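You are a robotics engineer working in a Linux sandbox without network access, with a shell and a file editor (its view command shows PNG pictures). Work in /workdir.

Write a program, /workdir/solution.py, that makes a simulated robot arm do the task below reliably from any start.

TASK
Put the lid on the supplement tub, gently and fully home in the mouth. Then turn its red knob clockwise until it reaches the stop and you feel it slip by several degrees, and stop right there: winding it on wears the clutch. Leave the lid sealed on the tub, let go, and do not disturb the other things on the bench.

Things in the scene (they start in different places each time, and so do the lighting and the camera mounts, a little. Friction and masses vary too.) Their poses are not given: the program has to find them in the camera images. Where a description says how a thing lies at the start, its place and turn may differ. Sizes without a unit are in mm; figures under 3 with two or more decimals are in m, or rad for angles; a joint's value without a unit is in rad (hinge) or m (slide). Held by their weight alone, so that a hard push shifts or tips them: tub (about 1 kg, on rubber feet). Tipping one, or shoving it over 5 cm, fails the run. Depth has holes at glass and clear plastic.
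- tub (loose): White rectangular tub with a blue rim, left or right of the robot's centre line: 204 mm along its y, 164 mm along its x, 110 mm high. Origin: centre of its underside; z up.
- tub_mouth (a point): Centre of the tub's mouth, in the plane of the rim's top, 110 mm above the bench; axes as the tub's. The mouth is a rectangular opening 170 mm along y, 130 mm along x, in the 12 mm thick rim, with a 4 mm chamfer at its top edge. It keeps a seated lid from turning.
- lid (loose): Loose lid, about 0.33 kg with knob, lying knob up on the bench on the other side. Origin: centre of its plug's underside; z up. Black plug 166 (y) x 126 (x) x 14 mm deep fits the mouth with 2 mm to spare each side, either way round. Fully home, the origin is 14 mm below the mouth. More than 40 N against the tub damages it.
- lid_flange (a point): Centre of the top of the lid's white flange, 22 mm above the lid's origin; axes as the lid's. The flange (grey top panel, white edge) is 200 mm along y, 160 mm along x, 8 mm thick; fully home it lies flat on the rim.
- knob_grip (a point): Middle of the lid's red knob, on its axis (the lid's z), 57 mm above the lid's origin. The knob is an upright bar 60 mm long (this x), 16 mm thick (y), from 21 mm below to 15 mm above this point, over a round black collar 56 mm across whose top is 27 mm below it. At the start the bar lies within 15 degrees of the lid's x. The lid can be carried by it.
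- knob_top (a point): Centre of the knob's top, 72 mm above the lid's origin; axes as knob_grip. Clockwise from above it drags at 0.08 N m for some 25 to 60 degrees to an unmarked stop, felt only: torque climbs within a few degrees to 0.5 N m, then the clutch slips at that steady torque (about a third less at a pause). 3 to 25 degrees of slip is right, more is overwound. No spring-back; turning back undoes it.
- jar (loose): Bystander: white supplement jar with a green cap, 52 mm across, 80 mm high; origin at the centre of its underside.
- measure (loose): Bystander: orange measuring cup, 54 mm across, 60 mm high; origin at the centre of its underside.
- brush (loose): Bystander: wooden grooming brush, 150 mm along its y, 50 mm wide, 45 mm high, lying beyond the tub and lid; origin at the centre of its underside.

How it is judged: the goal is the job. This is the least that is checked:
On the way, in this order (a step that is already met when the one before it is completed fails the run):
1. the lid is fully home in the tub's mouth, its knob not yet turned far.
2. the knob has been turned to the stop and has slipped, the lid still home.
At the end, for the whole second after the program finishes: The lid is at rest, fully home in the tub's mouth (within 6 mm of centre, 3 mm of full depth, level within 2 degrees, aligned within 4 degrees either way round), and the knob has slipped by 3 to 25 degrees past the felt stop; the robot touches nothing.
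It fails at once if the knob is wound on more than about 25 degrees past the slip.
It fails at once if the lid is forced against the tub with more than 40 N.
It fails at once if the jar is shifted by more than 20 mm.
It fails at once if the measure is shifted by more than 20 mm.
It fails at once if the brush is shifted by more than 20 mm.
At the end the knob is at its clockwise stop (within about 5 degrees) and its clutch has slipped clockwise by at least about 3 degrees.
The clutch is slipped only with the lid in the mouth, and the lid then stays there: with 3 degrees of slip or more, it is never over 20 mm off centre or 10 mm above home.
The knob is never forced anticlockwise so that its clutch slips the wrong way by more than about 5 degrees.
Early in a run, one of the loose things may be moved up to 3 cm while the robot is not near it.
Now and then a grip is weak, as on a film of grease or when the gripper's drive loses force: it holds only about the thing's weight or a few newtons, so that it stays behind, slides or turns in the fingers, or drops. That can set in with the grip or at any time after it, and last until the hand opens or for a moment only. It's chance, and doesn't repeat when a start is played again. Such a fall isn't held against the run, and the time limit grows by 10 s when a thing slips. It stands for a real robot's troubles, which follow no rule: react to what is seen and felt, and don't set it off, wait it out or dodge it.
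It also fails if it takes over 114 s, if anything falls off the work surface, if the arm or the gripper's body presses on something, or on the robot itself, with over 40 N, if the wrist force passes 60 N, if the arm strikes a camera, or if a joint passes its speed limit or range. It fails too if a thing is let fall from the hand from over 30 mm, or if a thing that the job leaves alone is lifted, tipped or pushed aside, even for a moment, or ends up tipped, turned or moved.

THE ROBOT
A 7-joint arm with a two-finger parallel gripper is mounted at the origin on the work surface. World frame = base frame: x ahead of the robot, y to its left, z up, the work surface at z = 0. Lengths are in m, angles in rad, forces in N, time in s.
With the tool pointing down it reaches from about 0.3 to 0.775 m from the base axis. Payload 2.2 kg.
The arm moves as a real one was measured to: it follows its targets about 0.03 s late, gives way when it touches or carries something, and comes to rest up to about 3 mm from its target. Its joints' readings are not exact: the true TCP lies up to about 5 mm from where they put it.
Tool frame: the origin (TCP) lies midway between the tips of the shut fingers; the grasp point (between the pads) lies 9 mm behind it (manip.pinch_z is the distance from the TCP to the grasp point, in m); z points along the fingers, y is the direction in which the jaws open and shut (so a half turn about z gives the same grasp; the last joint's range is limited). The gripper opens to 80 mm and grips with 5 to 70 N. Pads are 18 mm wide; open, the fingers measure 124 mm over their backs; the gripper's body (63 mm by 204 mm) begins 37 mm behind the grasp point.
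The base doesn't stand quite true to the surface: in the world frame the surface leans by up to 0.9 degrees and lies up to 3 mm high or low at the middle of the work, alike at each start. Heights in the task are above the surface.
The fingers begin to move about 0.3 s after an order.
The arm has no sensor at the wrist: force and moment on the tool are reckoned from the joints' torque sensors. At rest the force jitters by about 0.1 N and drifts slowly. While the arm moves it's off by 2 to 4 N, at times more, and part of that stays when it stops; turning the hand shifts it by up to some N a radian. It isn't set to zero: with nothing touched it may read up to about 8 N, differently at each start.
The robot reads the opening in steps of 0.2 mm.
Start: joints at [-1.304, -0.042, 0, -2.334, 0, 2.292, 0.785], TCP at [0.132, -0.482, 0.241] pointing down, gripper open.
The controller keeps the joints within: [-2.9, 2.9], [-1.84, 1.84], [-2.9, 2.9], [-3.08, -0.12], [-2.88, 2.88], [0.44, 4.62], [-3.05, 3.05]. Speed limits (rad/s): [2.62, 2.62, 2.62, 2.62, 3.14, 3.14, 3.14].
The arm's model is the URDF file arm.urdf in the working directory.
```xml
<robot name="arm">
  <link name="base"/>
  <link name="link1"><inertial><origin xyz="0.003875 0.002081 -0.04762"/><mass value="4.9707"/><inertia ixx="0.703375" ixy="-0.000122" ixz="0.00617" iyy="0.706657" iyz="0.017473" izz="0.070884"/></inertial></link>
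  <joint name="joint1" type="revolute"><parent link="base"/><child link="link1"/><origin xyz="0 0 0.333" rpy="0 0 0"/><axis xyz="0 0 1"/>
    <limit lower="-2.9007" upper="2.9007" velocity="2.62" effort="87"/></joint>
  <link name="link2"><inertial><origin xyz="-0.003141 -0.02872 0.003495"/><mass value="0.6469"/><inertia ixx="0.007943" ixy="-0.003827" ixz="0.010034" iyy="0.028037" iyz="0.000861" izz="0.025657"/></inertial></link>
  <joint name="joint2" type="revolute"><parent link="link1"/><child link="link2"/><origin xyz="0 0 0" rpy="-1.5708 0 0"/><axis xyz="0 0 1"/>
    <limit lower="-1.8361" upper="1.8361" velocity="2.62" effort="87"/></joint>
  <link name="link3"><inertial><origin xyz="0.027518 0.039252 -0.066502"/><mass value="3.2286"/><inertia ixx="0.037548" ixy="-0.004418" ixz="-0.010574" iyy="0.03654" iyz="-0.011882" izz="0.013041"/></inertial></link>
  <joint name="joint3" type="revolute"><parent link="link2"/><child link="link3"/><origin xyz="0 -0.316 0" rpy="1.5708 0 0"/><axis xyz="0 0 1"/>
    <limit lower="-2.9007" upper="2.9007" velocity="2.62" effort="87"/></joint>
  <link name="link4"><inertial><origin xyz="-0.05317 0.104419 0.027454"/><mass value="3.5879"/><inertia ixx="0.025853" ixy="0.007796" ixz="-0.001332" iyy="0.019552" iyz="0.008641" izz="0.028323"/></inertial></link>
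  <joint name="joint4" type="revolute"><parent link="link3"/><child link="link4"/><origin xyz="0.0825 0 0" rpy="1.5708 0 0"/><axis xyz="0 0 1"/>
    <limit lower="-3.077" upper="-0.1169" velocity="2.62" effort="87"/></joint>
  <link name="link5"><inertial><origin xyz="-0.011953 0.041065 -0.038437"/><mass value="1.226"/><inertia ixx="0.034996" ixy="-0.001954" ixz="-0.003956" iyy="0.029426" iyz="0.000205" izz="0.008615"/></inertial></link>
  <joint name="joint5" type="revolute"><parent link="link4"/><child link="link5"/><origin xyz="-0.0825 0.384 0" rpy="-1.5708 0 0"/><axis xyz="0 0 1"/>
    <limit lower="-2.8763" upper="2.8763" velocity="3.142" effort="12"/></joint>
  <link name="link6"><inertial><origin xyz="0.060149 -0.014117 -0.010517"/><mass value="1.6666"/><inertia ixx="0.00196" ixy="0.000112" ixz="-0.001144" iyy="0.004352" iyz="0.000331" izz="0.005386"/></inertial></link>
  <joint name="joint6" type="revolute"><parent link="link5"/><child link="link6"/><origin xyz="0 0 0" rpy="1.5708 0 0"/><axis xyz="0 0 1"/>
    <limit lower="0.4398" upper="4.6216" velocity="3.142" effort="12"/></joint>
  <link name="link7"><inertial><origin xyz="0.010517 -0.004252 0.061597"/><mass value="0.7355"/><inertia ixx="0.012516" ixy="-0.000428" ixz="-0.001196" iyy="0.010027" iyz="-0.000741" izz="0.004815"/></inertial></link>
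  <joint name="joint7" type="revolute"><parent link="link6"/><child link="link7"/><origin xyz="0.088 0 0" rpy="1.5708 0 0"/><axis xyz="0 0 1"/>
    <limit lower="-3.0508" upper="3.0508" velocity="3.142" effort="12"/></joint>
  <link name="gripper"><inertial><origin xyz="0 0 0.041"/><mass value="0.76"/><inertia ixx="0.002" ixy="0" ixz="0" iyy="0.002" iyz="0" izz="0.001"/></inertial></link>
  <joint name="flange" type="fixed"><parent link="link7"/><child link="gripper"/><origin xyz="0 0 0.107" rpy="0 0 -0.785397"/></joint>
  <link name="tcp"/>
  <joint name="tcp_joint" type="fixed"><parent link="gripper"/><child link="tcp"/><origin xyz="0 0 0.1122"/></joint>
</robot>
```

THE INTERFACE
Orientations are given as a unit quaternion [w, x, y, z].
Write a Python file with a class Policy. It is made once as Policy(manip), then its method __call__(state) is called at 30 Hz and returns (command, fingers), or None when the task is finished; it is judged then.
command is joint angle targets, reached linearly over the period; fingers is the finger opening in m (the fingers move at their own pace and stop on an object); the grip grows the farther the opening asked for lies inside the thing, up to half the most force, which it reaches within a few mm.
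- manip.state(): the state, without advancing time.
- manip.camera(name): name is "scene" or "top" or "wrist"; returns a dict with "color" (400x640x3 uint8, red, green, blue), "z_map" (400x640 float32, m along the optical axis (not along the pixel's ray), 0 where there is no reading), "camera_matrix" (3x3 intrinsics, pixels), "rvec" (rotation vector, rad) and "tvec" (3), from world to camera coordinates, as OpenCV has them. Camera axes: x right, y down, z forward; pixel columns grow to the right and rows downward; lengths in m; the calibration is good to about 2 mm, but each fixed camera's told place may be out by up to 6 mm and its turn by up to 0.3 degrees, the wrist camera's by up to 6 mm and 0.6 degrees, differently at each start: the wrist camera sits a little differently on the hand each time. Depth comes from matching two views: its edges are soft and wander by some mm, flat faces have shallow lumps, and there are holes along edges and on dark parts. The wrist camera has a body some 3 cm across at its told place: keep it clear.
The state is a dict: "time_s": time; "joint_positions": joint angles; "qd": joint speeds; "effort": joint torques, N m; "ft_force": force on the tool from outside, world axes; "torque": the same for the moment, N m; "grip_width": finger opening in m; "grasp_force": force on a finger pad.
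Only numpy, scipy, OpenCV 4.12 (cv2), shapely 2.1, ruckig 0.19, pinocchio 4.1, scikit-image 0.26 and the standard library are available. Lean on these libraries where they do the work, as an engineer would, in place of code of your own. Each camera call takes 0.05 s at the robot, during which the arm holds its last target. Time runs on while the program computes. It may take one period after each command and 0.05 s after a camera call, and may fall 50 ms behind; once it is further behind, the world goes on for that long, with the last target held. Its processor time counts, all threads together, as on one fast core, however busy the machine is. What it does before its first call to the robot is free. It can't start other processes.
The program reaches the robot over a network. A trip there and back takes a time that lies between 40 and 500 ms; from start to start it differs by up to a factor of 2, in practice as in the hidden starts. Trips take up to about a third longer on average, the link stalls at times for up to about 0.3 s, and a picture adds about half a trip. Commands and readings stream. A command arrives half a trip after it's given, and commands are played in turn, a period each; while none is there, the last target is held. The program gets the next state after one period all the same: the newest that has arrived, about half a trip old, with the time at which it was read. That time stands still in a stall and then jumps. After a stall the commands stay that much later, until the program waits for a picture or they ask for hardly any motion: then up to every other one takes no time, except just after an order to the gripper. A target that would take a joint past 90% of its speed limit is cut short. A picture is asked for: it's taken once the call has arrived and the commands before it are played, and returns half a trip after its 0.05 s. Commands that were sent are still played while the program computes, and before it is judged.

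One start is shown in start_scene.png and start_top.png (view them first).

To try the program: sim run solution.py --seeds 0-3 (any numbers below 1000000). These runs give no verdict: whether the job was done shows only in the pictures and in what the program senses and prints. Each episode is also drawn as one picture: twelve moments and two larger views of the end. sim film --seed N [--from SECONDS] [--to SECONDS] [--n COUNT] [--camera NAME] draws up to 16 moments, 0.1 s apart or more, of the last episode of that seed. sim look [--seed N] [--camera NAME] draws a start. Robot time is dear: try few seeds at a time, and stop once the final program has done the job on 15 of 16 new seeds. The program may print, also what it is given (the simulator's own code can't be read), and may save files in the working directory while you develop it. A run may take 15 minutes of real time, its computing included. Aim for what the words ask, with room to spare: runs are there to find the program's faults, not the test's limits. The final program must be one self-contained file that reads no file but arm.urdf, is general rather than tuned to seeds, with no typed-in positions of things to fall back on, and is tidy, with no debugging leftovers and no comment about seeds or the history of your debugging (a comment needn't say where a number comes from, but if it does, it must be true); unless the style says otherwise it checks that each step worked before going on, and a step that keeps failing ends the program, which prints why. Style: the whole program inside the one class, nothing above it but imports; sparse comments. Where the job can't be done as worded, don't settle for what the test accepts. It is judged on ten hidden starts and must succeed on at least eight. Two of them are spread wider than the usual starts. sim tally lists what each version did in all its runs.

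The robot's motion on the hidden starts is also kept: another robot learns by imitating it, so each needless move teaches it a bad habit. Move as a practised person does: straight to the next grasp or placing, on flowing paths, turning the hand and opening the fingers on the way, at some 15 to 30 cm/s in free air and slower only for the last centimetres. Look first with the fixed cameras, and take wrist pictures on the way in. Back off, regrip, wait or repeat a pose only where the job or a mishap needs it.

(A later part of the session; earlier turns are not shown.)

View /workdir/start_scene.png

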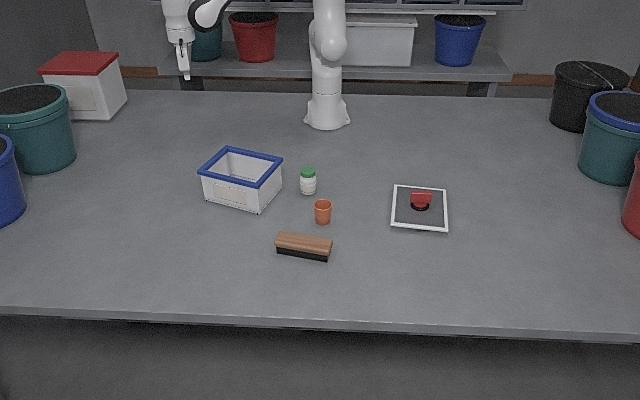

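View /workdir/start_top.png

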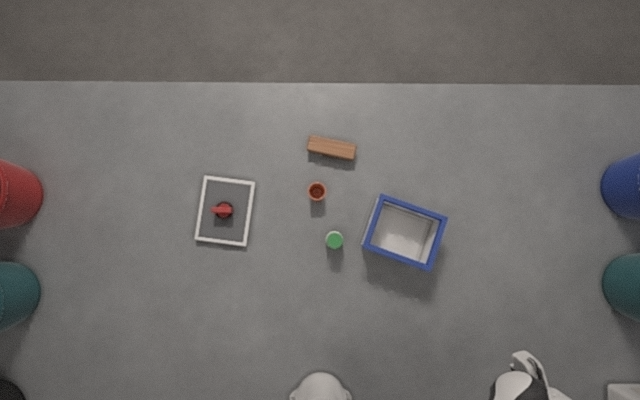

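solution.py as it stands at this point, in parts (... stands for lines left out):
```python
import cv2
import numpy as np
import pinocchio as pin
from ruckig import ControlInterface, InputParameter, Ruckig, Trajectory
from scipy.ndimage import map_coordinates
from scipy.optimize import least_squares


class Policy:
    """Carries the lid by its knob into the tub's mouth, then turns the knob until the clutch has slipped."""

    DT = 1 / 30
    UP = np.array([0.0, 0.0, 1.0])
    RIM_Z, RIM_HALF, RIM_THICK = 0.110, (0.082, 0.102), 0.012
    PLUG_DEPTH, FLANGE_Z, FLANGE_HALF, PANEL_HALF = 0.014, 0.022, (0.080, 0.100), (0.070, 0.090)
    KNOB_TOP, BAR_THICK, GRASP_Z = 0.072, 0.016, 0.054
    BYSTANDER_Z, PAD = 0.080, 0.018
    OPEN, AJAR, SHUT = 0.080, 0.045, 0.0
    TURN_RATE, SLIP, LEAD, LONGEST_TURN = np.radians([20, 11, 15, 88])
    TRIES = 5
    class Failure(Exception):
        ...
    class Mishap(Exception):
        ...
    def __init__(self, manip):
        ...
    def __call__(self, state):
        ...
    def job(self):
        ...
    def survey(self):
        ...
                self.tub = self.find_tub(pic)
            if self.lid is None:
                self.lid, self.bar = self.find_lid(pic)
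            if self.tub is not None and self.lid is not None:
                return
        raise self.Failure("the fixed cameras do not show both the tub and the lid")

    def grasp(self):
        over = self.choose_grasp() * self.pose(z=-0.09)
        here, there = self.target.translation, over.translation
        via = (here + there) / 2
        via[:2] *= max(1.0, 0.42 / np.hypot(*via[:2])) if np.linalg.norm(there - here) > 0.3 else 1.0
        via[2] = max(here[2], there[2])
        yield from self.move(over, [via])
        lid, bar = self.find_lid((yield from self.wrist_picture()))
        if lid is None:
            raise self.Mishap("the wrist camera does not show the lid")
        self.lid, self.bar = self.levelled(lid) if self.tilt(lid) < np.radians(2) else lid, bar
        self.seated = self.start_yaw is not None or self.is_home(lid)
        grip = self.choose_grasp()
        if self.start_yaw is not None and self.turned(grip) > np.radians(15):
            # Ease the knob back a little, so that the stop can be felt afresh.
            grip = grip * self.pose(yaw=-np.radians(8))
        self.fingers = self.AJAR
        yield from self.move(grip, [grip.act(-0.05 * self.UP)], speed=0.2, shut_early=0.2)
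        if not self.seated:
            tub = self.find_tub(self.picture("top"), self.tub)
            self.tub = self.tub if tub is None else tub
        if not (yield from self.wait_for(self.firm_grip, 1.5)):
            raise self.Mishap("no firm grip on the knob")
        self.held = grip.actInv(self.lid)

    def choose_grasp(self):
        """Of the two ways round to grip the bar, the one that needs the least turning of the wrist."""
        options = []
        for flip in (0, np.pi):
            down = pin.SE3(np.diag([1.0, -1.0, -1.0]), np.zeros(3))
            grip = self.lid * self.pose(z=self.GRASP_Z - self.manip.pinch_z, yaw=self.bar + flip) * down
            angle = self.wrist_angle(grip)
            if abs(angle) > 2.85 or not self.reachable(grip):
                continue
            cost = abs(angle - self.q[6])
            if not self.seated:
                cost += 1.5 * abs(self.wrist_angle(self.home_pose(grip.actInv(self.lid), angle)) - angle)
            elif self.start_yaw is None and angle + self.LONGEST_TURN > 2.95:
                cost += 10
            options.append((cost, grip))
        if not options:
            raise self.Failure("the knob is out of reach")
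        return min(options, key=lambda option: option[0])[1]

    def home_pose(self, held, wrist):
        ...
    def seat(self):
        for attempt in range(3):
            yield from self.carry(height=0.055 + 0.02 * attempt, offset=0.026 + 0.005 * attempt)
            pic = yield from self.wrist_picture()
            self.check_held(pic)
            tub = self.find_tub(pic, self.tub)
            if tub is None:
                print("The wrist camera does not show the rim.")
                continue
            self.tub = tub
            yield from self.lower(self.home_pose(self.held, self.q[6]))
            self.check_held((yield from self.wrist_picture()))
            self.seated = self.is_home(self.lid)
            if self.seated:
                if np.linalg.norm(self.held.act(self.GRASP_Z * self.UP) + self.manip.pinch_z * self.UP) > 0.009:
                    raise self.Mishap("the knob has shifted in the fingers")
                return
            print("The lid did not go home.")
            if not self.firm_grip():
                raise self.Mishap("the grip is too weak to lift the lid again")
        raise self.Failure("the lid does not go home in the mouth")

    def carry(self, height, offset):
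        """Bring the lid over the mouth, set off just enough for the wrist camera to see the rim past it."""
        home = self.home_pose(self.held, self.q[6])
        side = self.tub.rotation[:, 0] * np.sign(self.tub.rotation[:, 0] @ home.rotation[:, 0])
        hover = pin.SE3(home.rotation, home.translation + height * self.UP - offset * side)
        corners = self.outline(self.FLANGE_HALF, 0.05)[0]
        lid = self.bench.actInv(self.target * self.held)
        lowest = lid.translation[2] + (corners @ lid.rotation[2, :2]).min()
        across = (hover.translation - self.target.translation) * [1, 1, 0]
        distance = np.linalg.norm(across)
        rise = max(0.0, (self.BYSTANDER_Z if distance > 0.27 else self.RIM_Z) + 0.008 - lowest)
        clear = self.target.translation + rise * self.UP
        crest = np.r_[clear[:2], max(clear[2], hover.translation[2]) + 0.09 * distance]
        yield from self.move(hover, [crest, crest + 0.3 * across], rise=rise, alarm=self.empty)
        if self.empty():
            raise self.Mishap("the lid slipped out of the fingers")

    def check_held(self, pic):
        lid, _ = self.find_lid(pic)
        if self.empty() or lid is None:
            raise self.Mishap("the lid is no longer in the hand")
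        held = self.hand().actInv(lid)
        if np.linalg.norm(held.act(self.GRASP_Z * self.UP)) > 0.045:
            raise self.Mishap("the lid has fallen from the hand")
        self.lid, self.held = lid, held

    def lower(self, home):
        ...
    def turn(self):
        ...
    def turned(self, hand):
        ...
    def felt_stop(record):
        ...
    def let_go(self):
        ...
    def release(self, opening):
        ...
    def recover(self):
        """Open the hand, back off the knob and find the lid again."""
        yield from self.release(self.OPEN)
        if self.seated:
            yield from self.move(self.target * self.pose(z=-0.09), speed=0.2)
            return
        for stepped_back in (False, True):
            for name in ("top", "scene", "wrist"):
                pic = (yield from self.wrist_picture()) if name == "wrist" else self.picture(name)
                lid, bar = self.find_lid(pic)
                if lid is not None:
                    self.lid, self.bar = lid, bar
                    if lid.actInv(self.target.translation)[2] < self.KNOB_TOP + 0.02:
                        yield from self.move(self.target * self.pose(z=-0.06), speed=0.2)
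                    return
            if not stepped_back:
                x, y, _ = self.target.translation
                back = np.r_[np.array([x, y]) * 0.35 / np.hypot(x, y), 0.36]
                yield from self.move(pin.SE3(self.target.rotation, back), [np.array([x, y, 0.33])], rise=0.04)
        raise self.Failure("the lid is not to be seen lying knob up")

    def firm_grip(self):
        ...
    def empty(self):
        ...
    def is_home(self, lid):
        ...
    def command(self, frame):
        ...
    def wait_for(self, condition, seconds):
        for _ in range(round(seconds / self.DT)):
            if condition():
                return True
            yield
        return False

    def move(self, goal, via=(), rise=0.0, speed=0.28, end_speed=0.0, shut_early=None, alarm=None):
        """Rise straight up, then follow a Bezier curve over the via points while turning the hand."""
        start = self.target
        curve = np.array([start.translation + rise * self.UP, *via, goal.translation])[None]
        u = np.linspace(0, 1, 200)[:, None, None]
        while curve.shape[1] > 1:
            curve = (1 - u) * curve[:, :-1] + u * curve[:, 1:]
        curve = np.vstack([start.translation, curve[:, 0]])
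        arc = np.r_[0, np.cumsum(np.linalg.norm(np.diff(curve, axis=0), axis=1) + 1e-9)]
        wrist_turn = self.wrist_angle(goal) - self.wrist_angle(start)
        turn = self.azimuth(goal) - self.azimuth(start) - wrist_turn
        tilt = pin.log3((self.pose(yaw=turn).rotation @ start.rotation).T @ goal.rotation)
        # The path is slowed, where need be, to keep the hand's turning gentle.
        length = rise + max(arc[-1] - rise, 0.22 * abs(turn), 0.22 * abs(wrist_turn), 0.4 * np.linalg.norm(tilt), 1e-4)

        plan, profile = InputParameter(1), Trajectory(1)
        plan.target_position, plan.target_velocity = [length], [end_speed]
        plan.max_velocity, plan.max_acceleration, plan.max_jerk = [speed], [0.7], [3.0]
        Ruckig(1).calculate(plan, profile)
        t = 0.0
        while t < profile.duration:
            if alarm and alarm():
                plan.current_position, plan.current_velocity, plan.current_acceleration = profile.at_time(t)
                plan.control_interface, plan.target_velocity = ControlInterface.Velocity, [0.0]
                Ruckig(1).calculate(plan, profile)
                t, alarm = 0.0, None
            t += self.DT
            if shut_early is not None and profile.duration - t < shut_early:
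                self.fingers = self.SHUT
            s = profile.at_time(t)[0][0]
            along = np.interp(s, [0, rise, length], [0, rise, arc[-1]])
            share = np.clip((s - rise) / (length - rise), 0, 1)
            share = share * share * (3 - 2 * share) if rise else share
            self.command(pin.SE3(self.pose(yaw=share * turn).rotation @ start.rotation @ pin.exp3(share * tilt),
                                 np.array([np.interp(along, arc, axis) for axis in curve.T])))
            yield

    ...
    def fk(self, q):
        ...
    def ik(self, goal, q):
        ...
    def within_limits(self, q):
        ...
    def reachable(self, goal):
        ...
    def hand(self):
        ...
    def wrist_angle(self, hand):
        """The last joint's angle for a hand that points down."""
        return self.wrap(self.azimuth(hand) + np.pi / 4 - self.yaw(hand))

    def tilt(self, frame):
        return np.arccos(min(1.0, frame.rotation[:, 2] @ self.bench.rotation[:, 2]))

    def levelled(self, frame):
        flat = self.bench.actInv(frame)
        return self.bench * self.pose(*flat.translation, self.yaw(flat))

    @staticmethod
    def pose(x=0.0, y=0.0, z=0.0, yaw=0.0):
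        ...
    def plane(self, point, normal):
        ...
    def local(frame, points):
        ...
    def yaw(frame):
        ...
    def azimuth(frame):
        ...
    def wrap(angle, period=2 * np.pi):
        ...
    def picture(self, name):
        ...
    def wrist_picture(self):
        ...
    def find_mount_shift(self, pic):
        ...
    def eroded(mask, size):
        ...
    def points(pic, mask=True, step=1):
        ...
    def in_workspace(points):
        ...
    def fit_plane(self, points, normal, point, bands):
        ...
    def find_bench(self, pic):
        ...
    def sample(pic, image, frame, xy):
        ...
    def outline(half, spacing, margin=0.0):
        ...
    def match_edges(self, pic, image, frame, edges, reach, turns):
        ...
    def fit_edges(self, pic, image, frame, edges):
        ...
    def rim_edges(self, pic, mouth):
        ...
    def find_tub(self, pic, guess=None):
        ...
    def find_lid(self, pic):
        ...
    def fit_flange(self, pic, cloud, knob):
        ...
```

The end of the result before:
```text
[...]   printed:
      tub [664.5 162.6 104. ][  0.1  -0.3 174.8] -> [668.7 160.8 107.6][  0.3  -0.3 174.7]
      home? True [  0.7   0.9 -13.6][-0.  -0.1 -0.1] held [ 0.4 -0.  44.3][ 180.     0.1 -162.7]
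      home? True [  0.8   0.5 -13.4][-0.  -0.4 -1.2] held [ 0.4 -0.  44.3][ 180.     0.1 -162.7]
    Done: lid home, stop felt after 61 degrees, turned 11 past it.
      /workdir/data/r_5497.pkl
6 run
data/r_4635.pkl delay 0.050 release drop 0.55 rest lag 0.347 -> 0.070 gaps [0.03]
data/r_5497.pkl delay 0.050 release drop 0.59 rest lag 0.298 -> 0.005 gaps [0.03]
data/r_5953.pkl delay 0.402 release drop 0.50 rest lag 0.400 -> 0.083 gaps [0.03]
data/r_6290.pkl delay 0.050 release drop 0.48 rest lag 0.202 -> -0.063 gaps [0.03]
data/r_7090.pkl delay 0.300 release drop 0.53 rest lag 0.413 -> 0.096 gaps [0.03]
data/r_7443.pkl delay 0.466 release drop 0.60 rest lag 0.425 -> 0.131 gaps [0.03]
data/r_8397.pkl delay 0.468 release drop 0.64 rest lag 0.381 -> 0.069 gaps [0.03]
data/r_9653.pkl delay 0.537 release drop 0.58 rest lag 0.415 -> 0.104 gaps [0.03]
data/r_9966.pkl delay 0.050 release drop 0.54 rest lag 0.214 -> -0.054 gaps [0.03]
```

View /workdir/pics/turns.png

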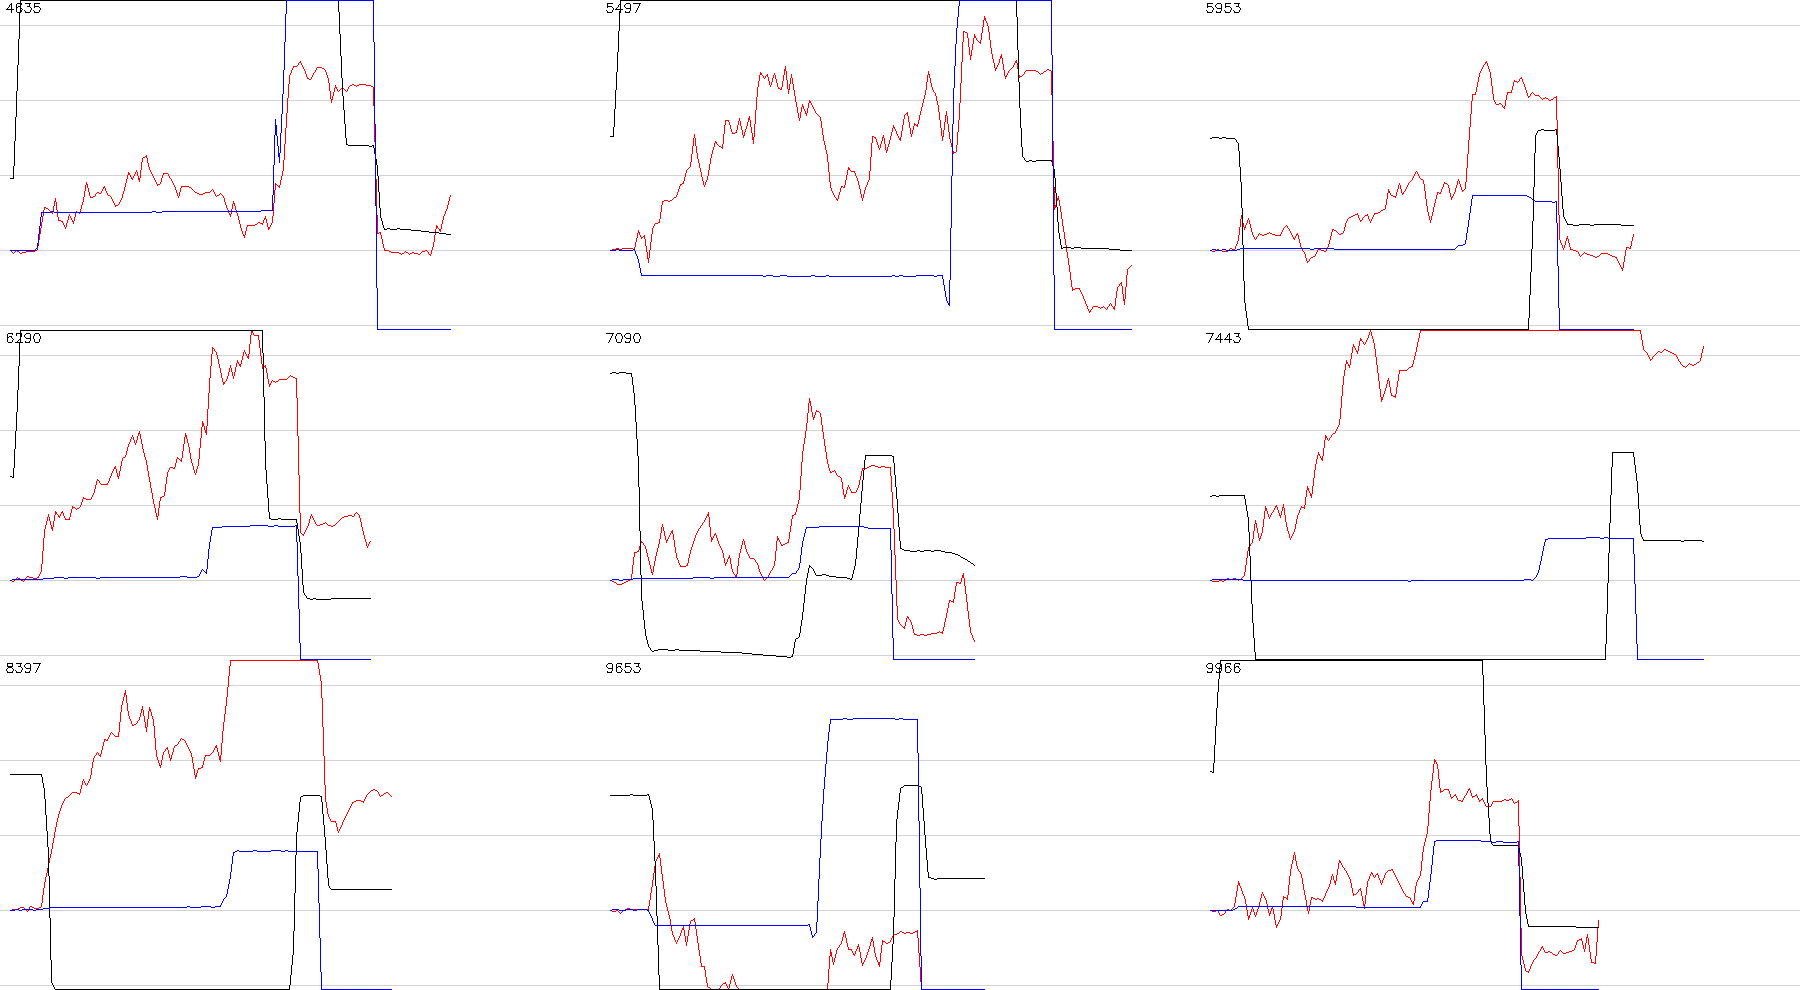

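```bash
cd /workdir; python - <<'E'
s=open('solution.py').read()
a=s.index("    def grasp(self):");b=s.index("        lid, bar = self.find_lid((yield from self.wrist_picture()))")
s=s[:a]+'''    def approach(self, grip):
        over = grip * self.pose(z=-0.09)
        rise = max(0.0, self.lid.translation[2] + self.KNOB_TOP + 0.01 - self.target.translation[2])
        here, there = self.target.translation + rise * self.UP, over.translation
        via = np.r_[(here + there)[:2] / 2, max(here[2], there[2])]
        if np.linalg.norm(there - here) > 0.3:
            via[:2] *= max(1.0, 0.42 / np.hypot(*via[:2]))
        yield from self.move(over, [via], rise=rise)

    def grasp(self):
        yield from self.approach(self.choose_grasp())
'''+s[b:]
s=s.replace("""        self.fingers = self.AJAR
        yield from self.move(grip""","""        if abs(self.wrist_angle(grip) - self.q[6]) > 0.6:
            yield from self.approach(grip)
        self.fingers = self.AJAR
        yield from self.move(grip""")
s=s.replace("""            if abs(angle) > 2.85 or not self.reachable(grip):
                continue
            cost = abs(angle - self.q[6])
""","""            if not self.reachable(grip):
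                continue
            cost = abs(angle - self.q[6]) + 10 * max(0.0, abs(angle) - 2.5)
""")
s=s.replace("""            tub = self.find_tub(self.picture("top"), self.tub)
            self.tub = self.tub if tub is None else tub
""","""            self.update_tub(self.picture("top"))
""")
s=s.replace("""            tub = self.find_tub(pic, self.tub)
            if tub is None:
                print("The wrist camera does not show the rim.")
                continue
            self.tub = tub
""","""            if not self.update_tub(pic):
                print("The wrist camera does not show the rim.")
                self.update_tub(self.picture("scene"))
                continue
""")
s=s.replace("""    def approach(self""","""    def update_tub(self, pic):
        tub = self.find_tub(pic, self.tub)
        if tub is not None:
            self.tub = tub
        return tub is not None

    def approach(self""")
s=s.replace('''back off the knob and find the lid again."""''','''and find the lid again."""''').replace("Open the hand, and","Open the hand and")
s=s.replace("""        if self.seated:
            yield from self.move(self.target * self.pose(z=-0.09), speed=0.2)
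            return
""","""        if self.seated:
            return
""")
s=s.replace("""                    if lid.actInv(self.target.translation)[2] < self.KNOB_TOP + 0.02:
                        yield from self.move(self.target * self.pose(z=-0.06), speed=0.2)
""","")
s=s.replace('for name in ("top", "scene", "wrist"):','for name in ("wrist", "top", "scene"):')
open('solution.py','w').write(s)
E
cat > dev/inj.py <<'E'

_Log = Policy
class Policy(_Log):
    t0=None; done=False
    def __call__(self, state):
        r=super().__call__(state)
        if r is None or self.done: return r
        ph,i=self.M[-1] if self.M else ('',0); n=len(self.L)-i
        if self.t0 is None and ph==PHASE and eval(COND): self.t0=len(self.L); print('  inject at',state['time_s'])
        if self.t0 is not None:
            if self.fingers>0 or len(self.L)-self.t0>DUR: self.done=True; return r
            return r[0],WIDTH
        return r
E
cat > dev/inj.sh <<'E'
(cat solution.py dev/log.py; echo "PHASE,COND,DUR,WIDTH='$2','$3',$4,$5"; cat dev/inj.py) > dev/inj_$1.py; sim run dev/inj_$1.py --seeds $1
E
sh dev/inj.sh 20 carry 'n>=1' 12 0.018; sh dev/inj.sh 21 carry 'n>=30' 9 0.019;  sh dev/inj.sh 22 carry 'n>=42' 9 0.019; sh dev/inj.sh 23 turn 'n>=30' 300 0.0155
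```

```text
seed 20: ran (26.37 s, 0.06 s of it while the program computed)
  peaks (forces smoothed over 0.04 s; joint_speed as a share of its limit): {'wrist_N': 7.46, 'joint_speed': 0.29}
  printed:
      inject at 6.3583
    At 8.2 s: the lid slipped out of the fingers
      tub [ 447.9 -240.2  117.5][-0.5  0.4  0.9] -> [ 448.8 -231.9  109.4][0.2 0.7 1.2]
      home? True [ -0.7   0.3 -13.3][0.  0.  0.1] held [ 1.  -0.4 44. ][-179.6   -0.2    7.9]
      home? True [  0.3  -0.1 -13.3][ 0.2 -0.3 -1.6] held [ 1.  -0.4 44. ][-179.6   -0.2    7.9]
    Done: lid home, stop felt after 52 degrees, turned 11 past it.
      /workdir/data/r_8614.pkl
seed 20 drawn, picture: /workdir/pics/film_28_20.png
1 run
seed 21: ran (25.86 s, 0.05 s of it while the program computed)
  peaks (forces smoothed over 0.04 s; joint_speed as a share of its limit): {'wrist_N': 5.61, 'joint_speed': 0.52}
  printed:
      inject at 6.225
    At 8.0 s: the lid slipped out of the fingers
      tub [589.2 199.6 111.7][ -0.   -0.  163.4] -> [582.4 198.7 108.3][ -0.1  -0.7 164. ]
      home? True [ -0.4   0.9 -14. ][ 0.   0.1 -0.1] held [ 0.4 -0.  44.6][179.9  -0.2  -5.2]
      home? True [ -0.5  -0.7 -13.8][ 0.1  0.3 -1.1] held [ 0.4 -0.  44.6][179.9  -0.2  -5.2]
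    Done: lid home, stop felt after 39 degrees, turned 11 past it.
      /workdir/data/r_4341.pkl
seed 21 drawn, picture: /workdir/pics/film_29_21.png
1 run
seed 22: ran (30.47 s, 0.06 s of it while the program computed)
  peaks (forces smoothed over 0.04 s; joint_speed as a share of its limit): {'wrist_N': 9.61, 'joint_speed': 0.59}
  printed:
      inject at 7.875
    At 9.0 s: the lid slipped out of the fingers
      tub [ 550.8 -150.3  111.4][-0.2  0.2  6. ] -> [ 548.7 -147.7  109.3][0.  0.1 9.8]
      home? True [ -0.4   1.  -13.7][0.2 0.1 0. ] held [ 9.2 -2.3 43.8][-176.4    7.    10.5]
      home? True [ -0.2  -0.1 -13.4][-0.1  0.1 -1.5] held [ 9.2 -2.3 43.8][-176.4    7.    10.5]
    Done: lid home, stop felt after 56 degrees, turned 11 past it.
      /workdir/data/r_0325.pkl
seed 22 drawn, picture: /workdir/pics/film_30_22.png
1 run
seed 23: ran (21.71 s, 0.06 s of it while the program computed)
  peaks (forces smoothed over 0.04 s; joint_speed as a share of its limit): {'wrist_N': 5.78, 'joint_speed': 0.57}
  printed:
      tub [606.9 266.  110.4][  0.3  -0.1 164.2] -> [604.1 274.5 107.9][ -0.   -0.3 164.7]
      home? True [ -0.4   0.8 -14. ][ 0.   0.  -0.1] held [ 0.3 -0.  44.6][179.8  -0.3   0.6]
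      inject at 11.925
    At 12.7 s: the grip on the knob is weak
      home? True [ -0.3   0.3 -13.7][ 0.3  0.1 -1. ] held [ 0.  -0.  45.2][-180.     0.   -24.9]
    Done: lid home, stop felt after 44 degrees, turned 11 past it.
      /workdir/data/r_6286.pkl
seed 23 drawn, picture: /workdir/pics/film_31_23.png
1 run
```

```bash
cd /workdir; python dev/plot.py data/r_0325.pkl 7 30; sim film --seed 22 --from 8 --to 20 --n 16 --camera scene
```

View /workdir/pics/film_30_22.png

View /workdir/pics/w.png

View /workdir/pics/plot.png

```text
picture: /workdir/pics/part_0_22.png
```

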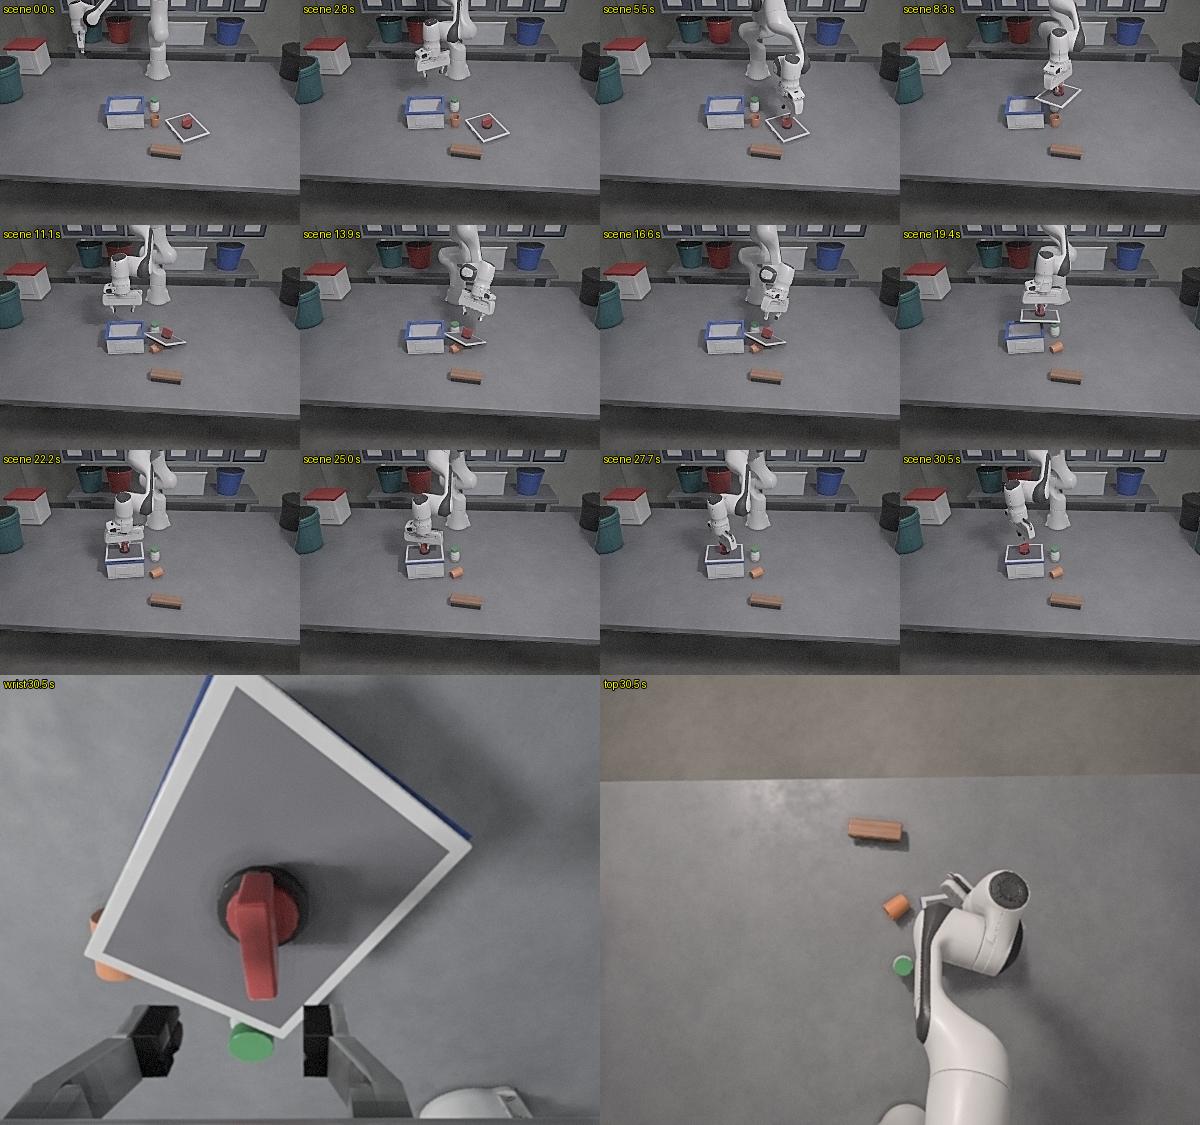

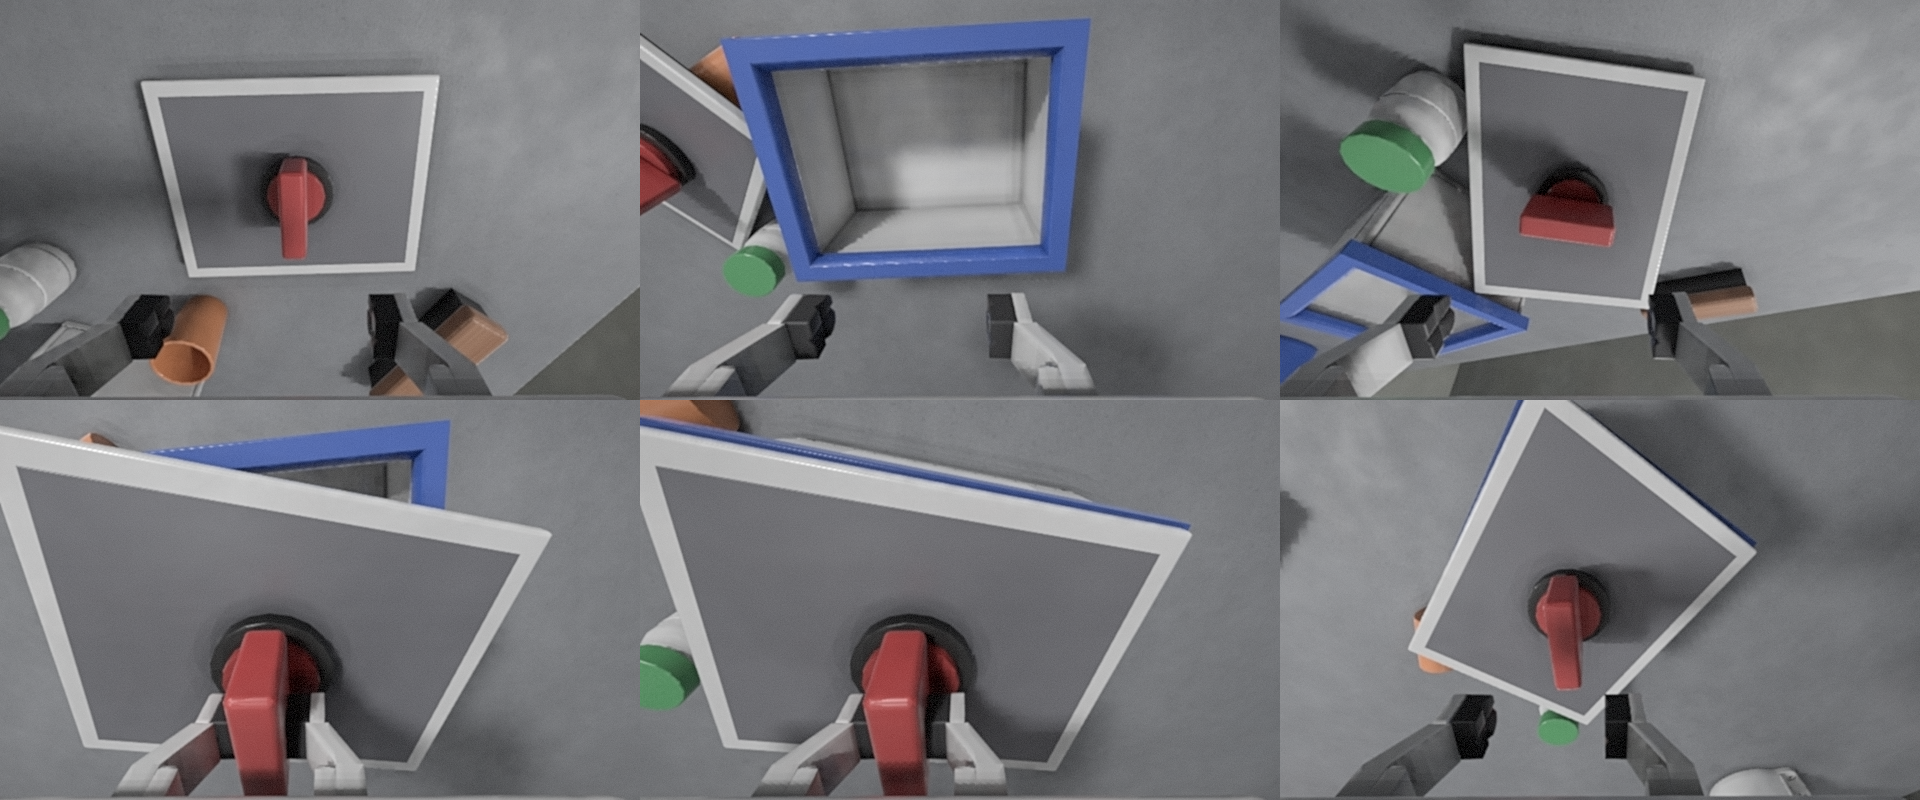

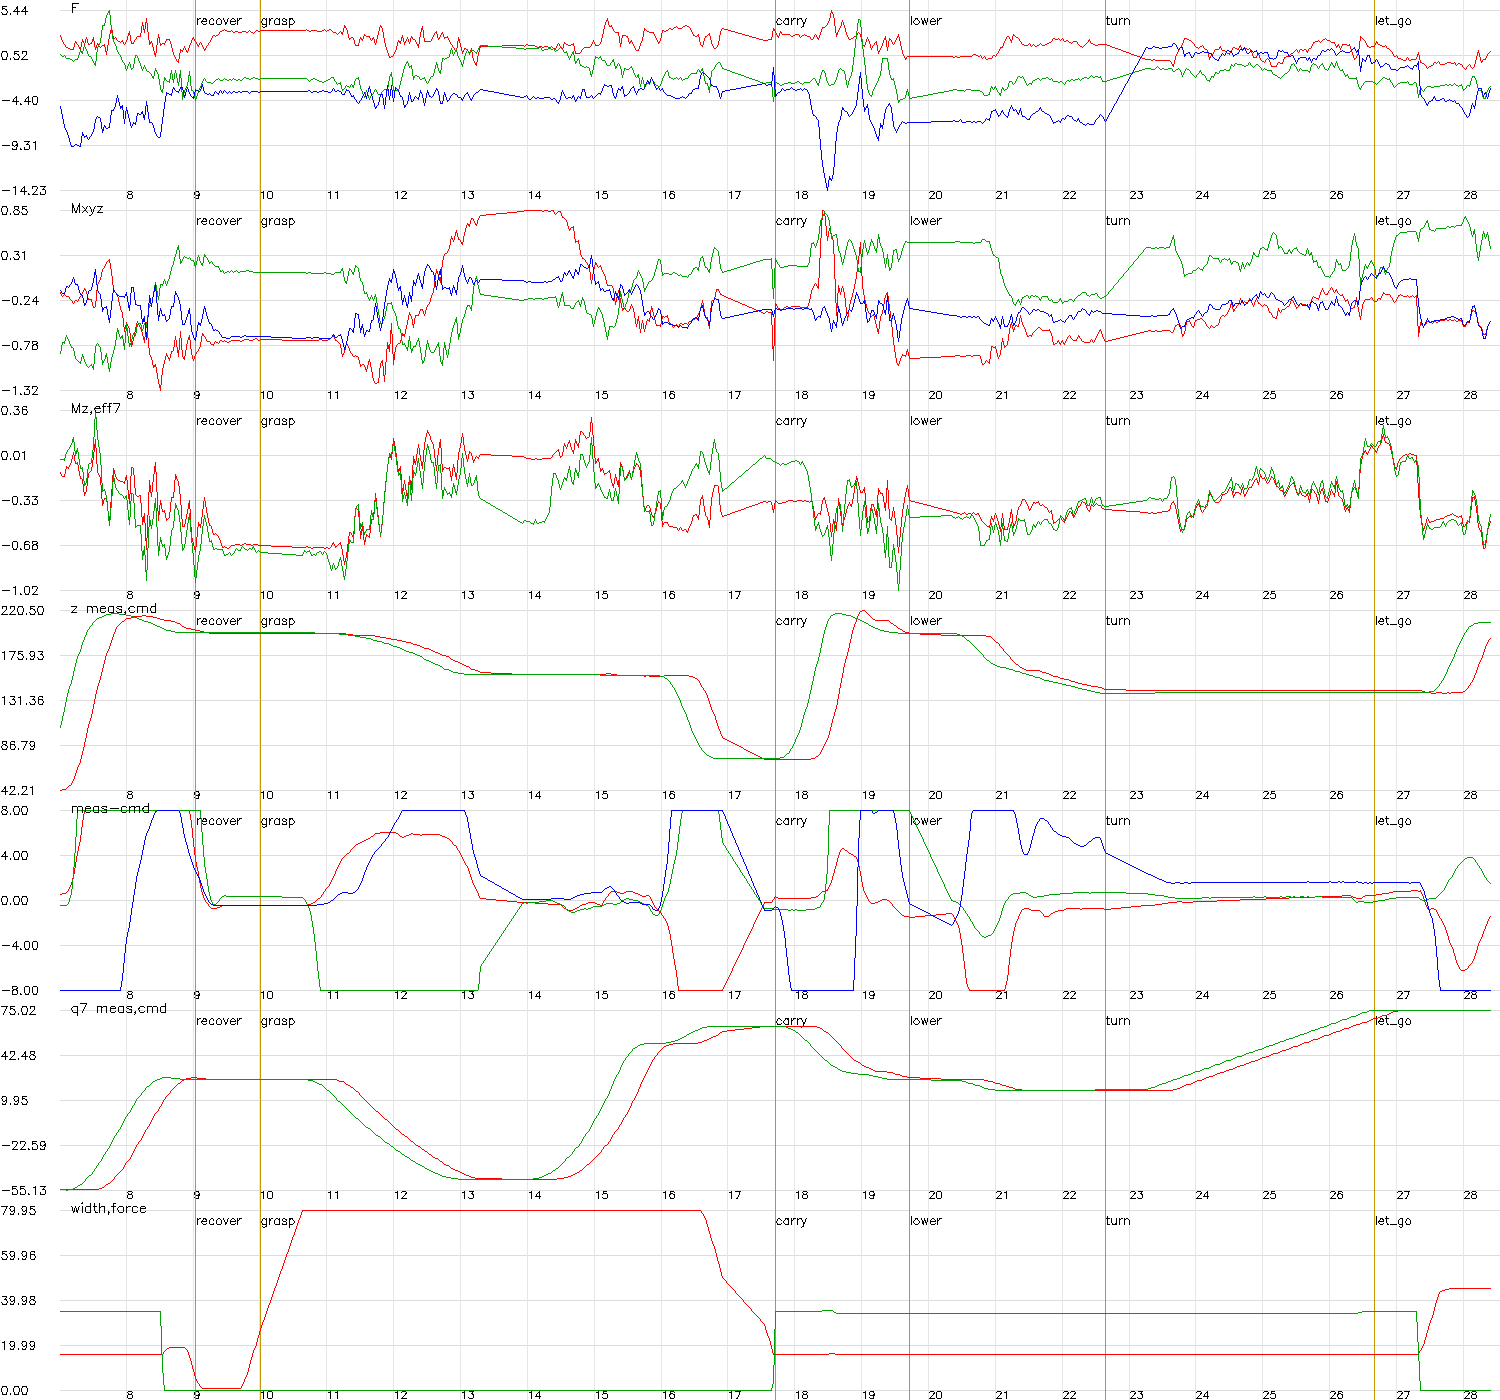

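```bash
cd /workdir; python - <<'E'
s=open('solution.py').read()
def rep(a,b):
    global s
    assert s.count(a)==1,(a,s.count(a)); s=s.replace(a,b)
rep("""                lid, bar = self.find_lid(pic)
                if lid is not None:
                    self.lid, self.bar = lid, bar
""","""                lid, _ = self.find_lid(pic)
                if lid is not None:
                    self.lid = lid
""")
rep("yaw=-np.radians(8))","yaw=-np.radians(10))")
rep("from scipy.ndimage","from scipy.interpolate import PchipInterpolator\nfrom scipy.ndimage")
rep("from scipy.optimize import least_squares\n","from scipy.optimize import least_squares\nfrom shapely import MultiPoint\n")
a=s.index("        corners = self.outline(self.FLANGE_HALF");b=s.index("        if self.empty():\n            raise self.Mishap(\"the lid slipped")
s=s[:a]+'''        flange = self.corners(self.target * self.held * self.pose(z=self.PLUG_DEPTH), self.FLANGE_HALF)
        rim = self.corners(self.tub, self.RIM_HALF)
        gap = MultiPoint(flange[:, :2]).convex_hull.distance(MultiPoint(rim[:, :2]).convex_hull)
        across = (hover.translation - self.target.translation) * [1, 1, 0]
        distance = np.linalg.norm(across)
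        obstacle = self.BYSTANDER_Z if gap > 0.06 else self.RIM_Z
        lift = max(0.0, obstacle + self.PLUG_DEPTH + 0.008 - flange[:, 2].min()) * self.UP
        if gap < 0.008 and flange[:, 2].max() < self.RIM_Z:
            # A lid that has fallen against the tub comes out from under the rim.
            lift -= 0.2 * lift[2] * across / distance
        clear = self.target.translation + lift
        crest = np.r_[clear[:2], max(clear[2], hover.translation[2]) + 0.09 * distance]
        yield from self.move(hover, [crest, crest + 0.3 * across], lift=lift, alarm=self.empty)
'''+s[b:]
rep("""    def levelled(self""","""    def corners(self, frame, half):
        \"\"\"The corners of a rectangle in a frame's xy plane, in the bench's frame.\"\"\"
        signs = np.array([[1, 1], [1, -1], [-1, -1], [-1, 1]])
        return self.local(self.bench, frame.translation + signs * half @ frame.rotation[:, :2].T)

    def levelled(self""")
rep("""        rise = max(0.0, self.lid.translation[2] + self.KNOB_TOP + 0.01 - self.target.translation[2])
        here, there = self.target.translation + rise * self.UP, over.translation""","""        lift = max(0.0, self.lid.translation[2] + self.KNOB_TOP + 0.01 - self.target.translation[2]) * self.UP
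        here, there = self.target.translation + lift, over.translation""")
rep("[via], rise=rise)","[via], lift=lift)")
rep(", rise=0.04)",")")
rep("via=(), rise=0.0,","via=(), lift=(0, 0, 0),")
rep('"""Rise straight up, then follow','"""Lift in a straight line, then follow')
rep("""        start = self.target
        curve = np.array([start.translation + rise * self.UP,""","""        start, rise = self.target, np.linalg.norm(lift)
        curve = np.array([start.translation + lift,""")
rep("""1e-4)

        plan,""","""1e-4)
        knots = np.array([[0, 0], [rise, rise], [length, arc[-1]]])
        progress = PchipInterpolator(*knots[0 if rise else 1:].T)

        plan,""")
rep("along = np.interp(s, [0, rise, length], [0, rise, arc[-1]])","along = progress(min(s, length))")
open('solution.py','w').write(s)
E
sh dev/inj.sh 23 turn 'n>=53' 300 0.0155; sh dev/inj.sh 14 turn 'n>=63' 300 0.0155; sh dev/inj.sh 24 carry 'n>=58' 9 0.019; sh dev/inj.sh 25 lower 'n>=5' 300 0.0158
```

```text
seed 23: ran (23.35 s, 0.07 s of it while the program computed)
  peaks (forces smoothed over 0.04 s; joint_speed as a share of its limit): {'wrist_N': 5.9, 'joint_speed': 0.61}
  printed:
      tub [607.  266.1 110.1][  0.3  -0.1 164.2] -> [604.1 274.5 107.9][ -0.   -0.3 164.7]
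      home? True [ -0.3   0.9 -14. ][ 0.   0.  -0.1] held [ 0.2 -0.  44.6][179.8  -0.3   0.7]
      inject at 12.7
    At 13.4 s: the grip on the knob is weak
      home? True [  0.1  -0.1 -13.7][ 0.4  0.1 -1.2] held [ 0.  -0.  45.2][-180.     0.   -42.6]
    Done: lid home, stop felt after 50 degrees, turned 11 past it.
      /workdir/data/r_6286.pkl
seed 23 drawn, picture: /workdir/pics/film_32_23.png
1 run
seed 14: ran (36.92 s, 0.05 s of it while the program computed)
  peaks (forces smoothed over 0.04 s; joint_speed as a share of its limit): {'wrist_N': 6.05, 'joint_speed': 0.61}
  printed:
      tub [ 596.7 -258.8  111.1][-0.2  0.3 14.7] -> [ 600.1 -258.1  109.9][ 0.4  0.1 14.7]
      home? True [ -0.8   0.2 -13.8][0. 0. 0.] held [ 0.2 -0.7 44.3][-179.4    0.    -2.2]
      inject at 13.6333
    At 15.0 s: the grip gave way in the slip
    At 20.7 s: no firm grip on the knob
    At 25.4 s: no firm grip on the knob
    At 30.0 s: no firm grip on the knob
    At 34.7 s: no firm grip on the knob
    Giving up: still not done after 5 grips
      /workdir/data/r_5953.pkl
seed 14 drawn, picture: /workdir/pics/film_33_14.png
1 run
seed 24: ran (25.94 s, 0.05 s of it while the program computed)
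  peaks (forces smoothed over 0.04 s; joint_speed as a share of its limit): {'wrist_N': 5.77, 'joint_speed': 0.39}
  printed:
      inject at 8.3667
    At 9.6 s: the lid is no longer in the hand
      home? False [-26.4  -3.   -1.8][0.6 6.8 1.1] held [ 0.  -0.  45.2][180.   -0.  173.5]
      tub [ 595.4 -254.2  108.2][-0.1  0.4  0.3] -> None
      tub [ 595.4 -254.2  108.2][-0.1  0.4  0.3] -> [ 601.3 -256.   109.9][0.4 0.1 0.6]
      home? True [ -0.7  -0.3 -13.8][ 0.1  0.1 -0.1] held [-0.2 -0.2 44.2][-179.9    0.1   -9.2]
      home? True [  0.5  -0.4 -13.5][-0.2 -0.1 -1.3] held [-0.2 -0.2 44.2][-179.9    0.1   -9.2]
    Done: lid home, stop felt after 36 degrees, turned 11 past it.
      /workdir/data/r_6815.pkl
seed 24 drawn, picture: /workdir/pics/film_34_24.png
1 run
seed 25: ran (20.62 s, 0.06 s of it while the program computed)
  peaks (forces smoothed over 0.04 s; joint_speed as a share of its limit): {'wrist_N': 5.93, 'joint_speed': 0.25}
  printed:
      tub [471.3 115.2 100.5][  0.3  -0.4 174.9] -> [474.9 119.7 108.6][ -0.2  -0.2 175.1]
      inject at 7.875
      home? True [  0.7   0.7 -13.8][-0.  -0.1 -0.1] held [ 0.2 -0.7 44.6][ 179.5    0.  -172.3]
    At 10.2 s: the grip on the knob is weak
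      home? True [ -0.7   0.9 -13.5][ 0.4  0.2 -1.3] held [ 0.   0.  45.2][-180.     0.  -172.3]
    Done: lid home, stop felt after 52 degrees, turned 11 past it.
      /workdir/data/r_6848.pkl
seed 25 drawn, picture: /workdir/pics/film_35_25.png
1 run
```

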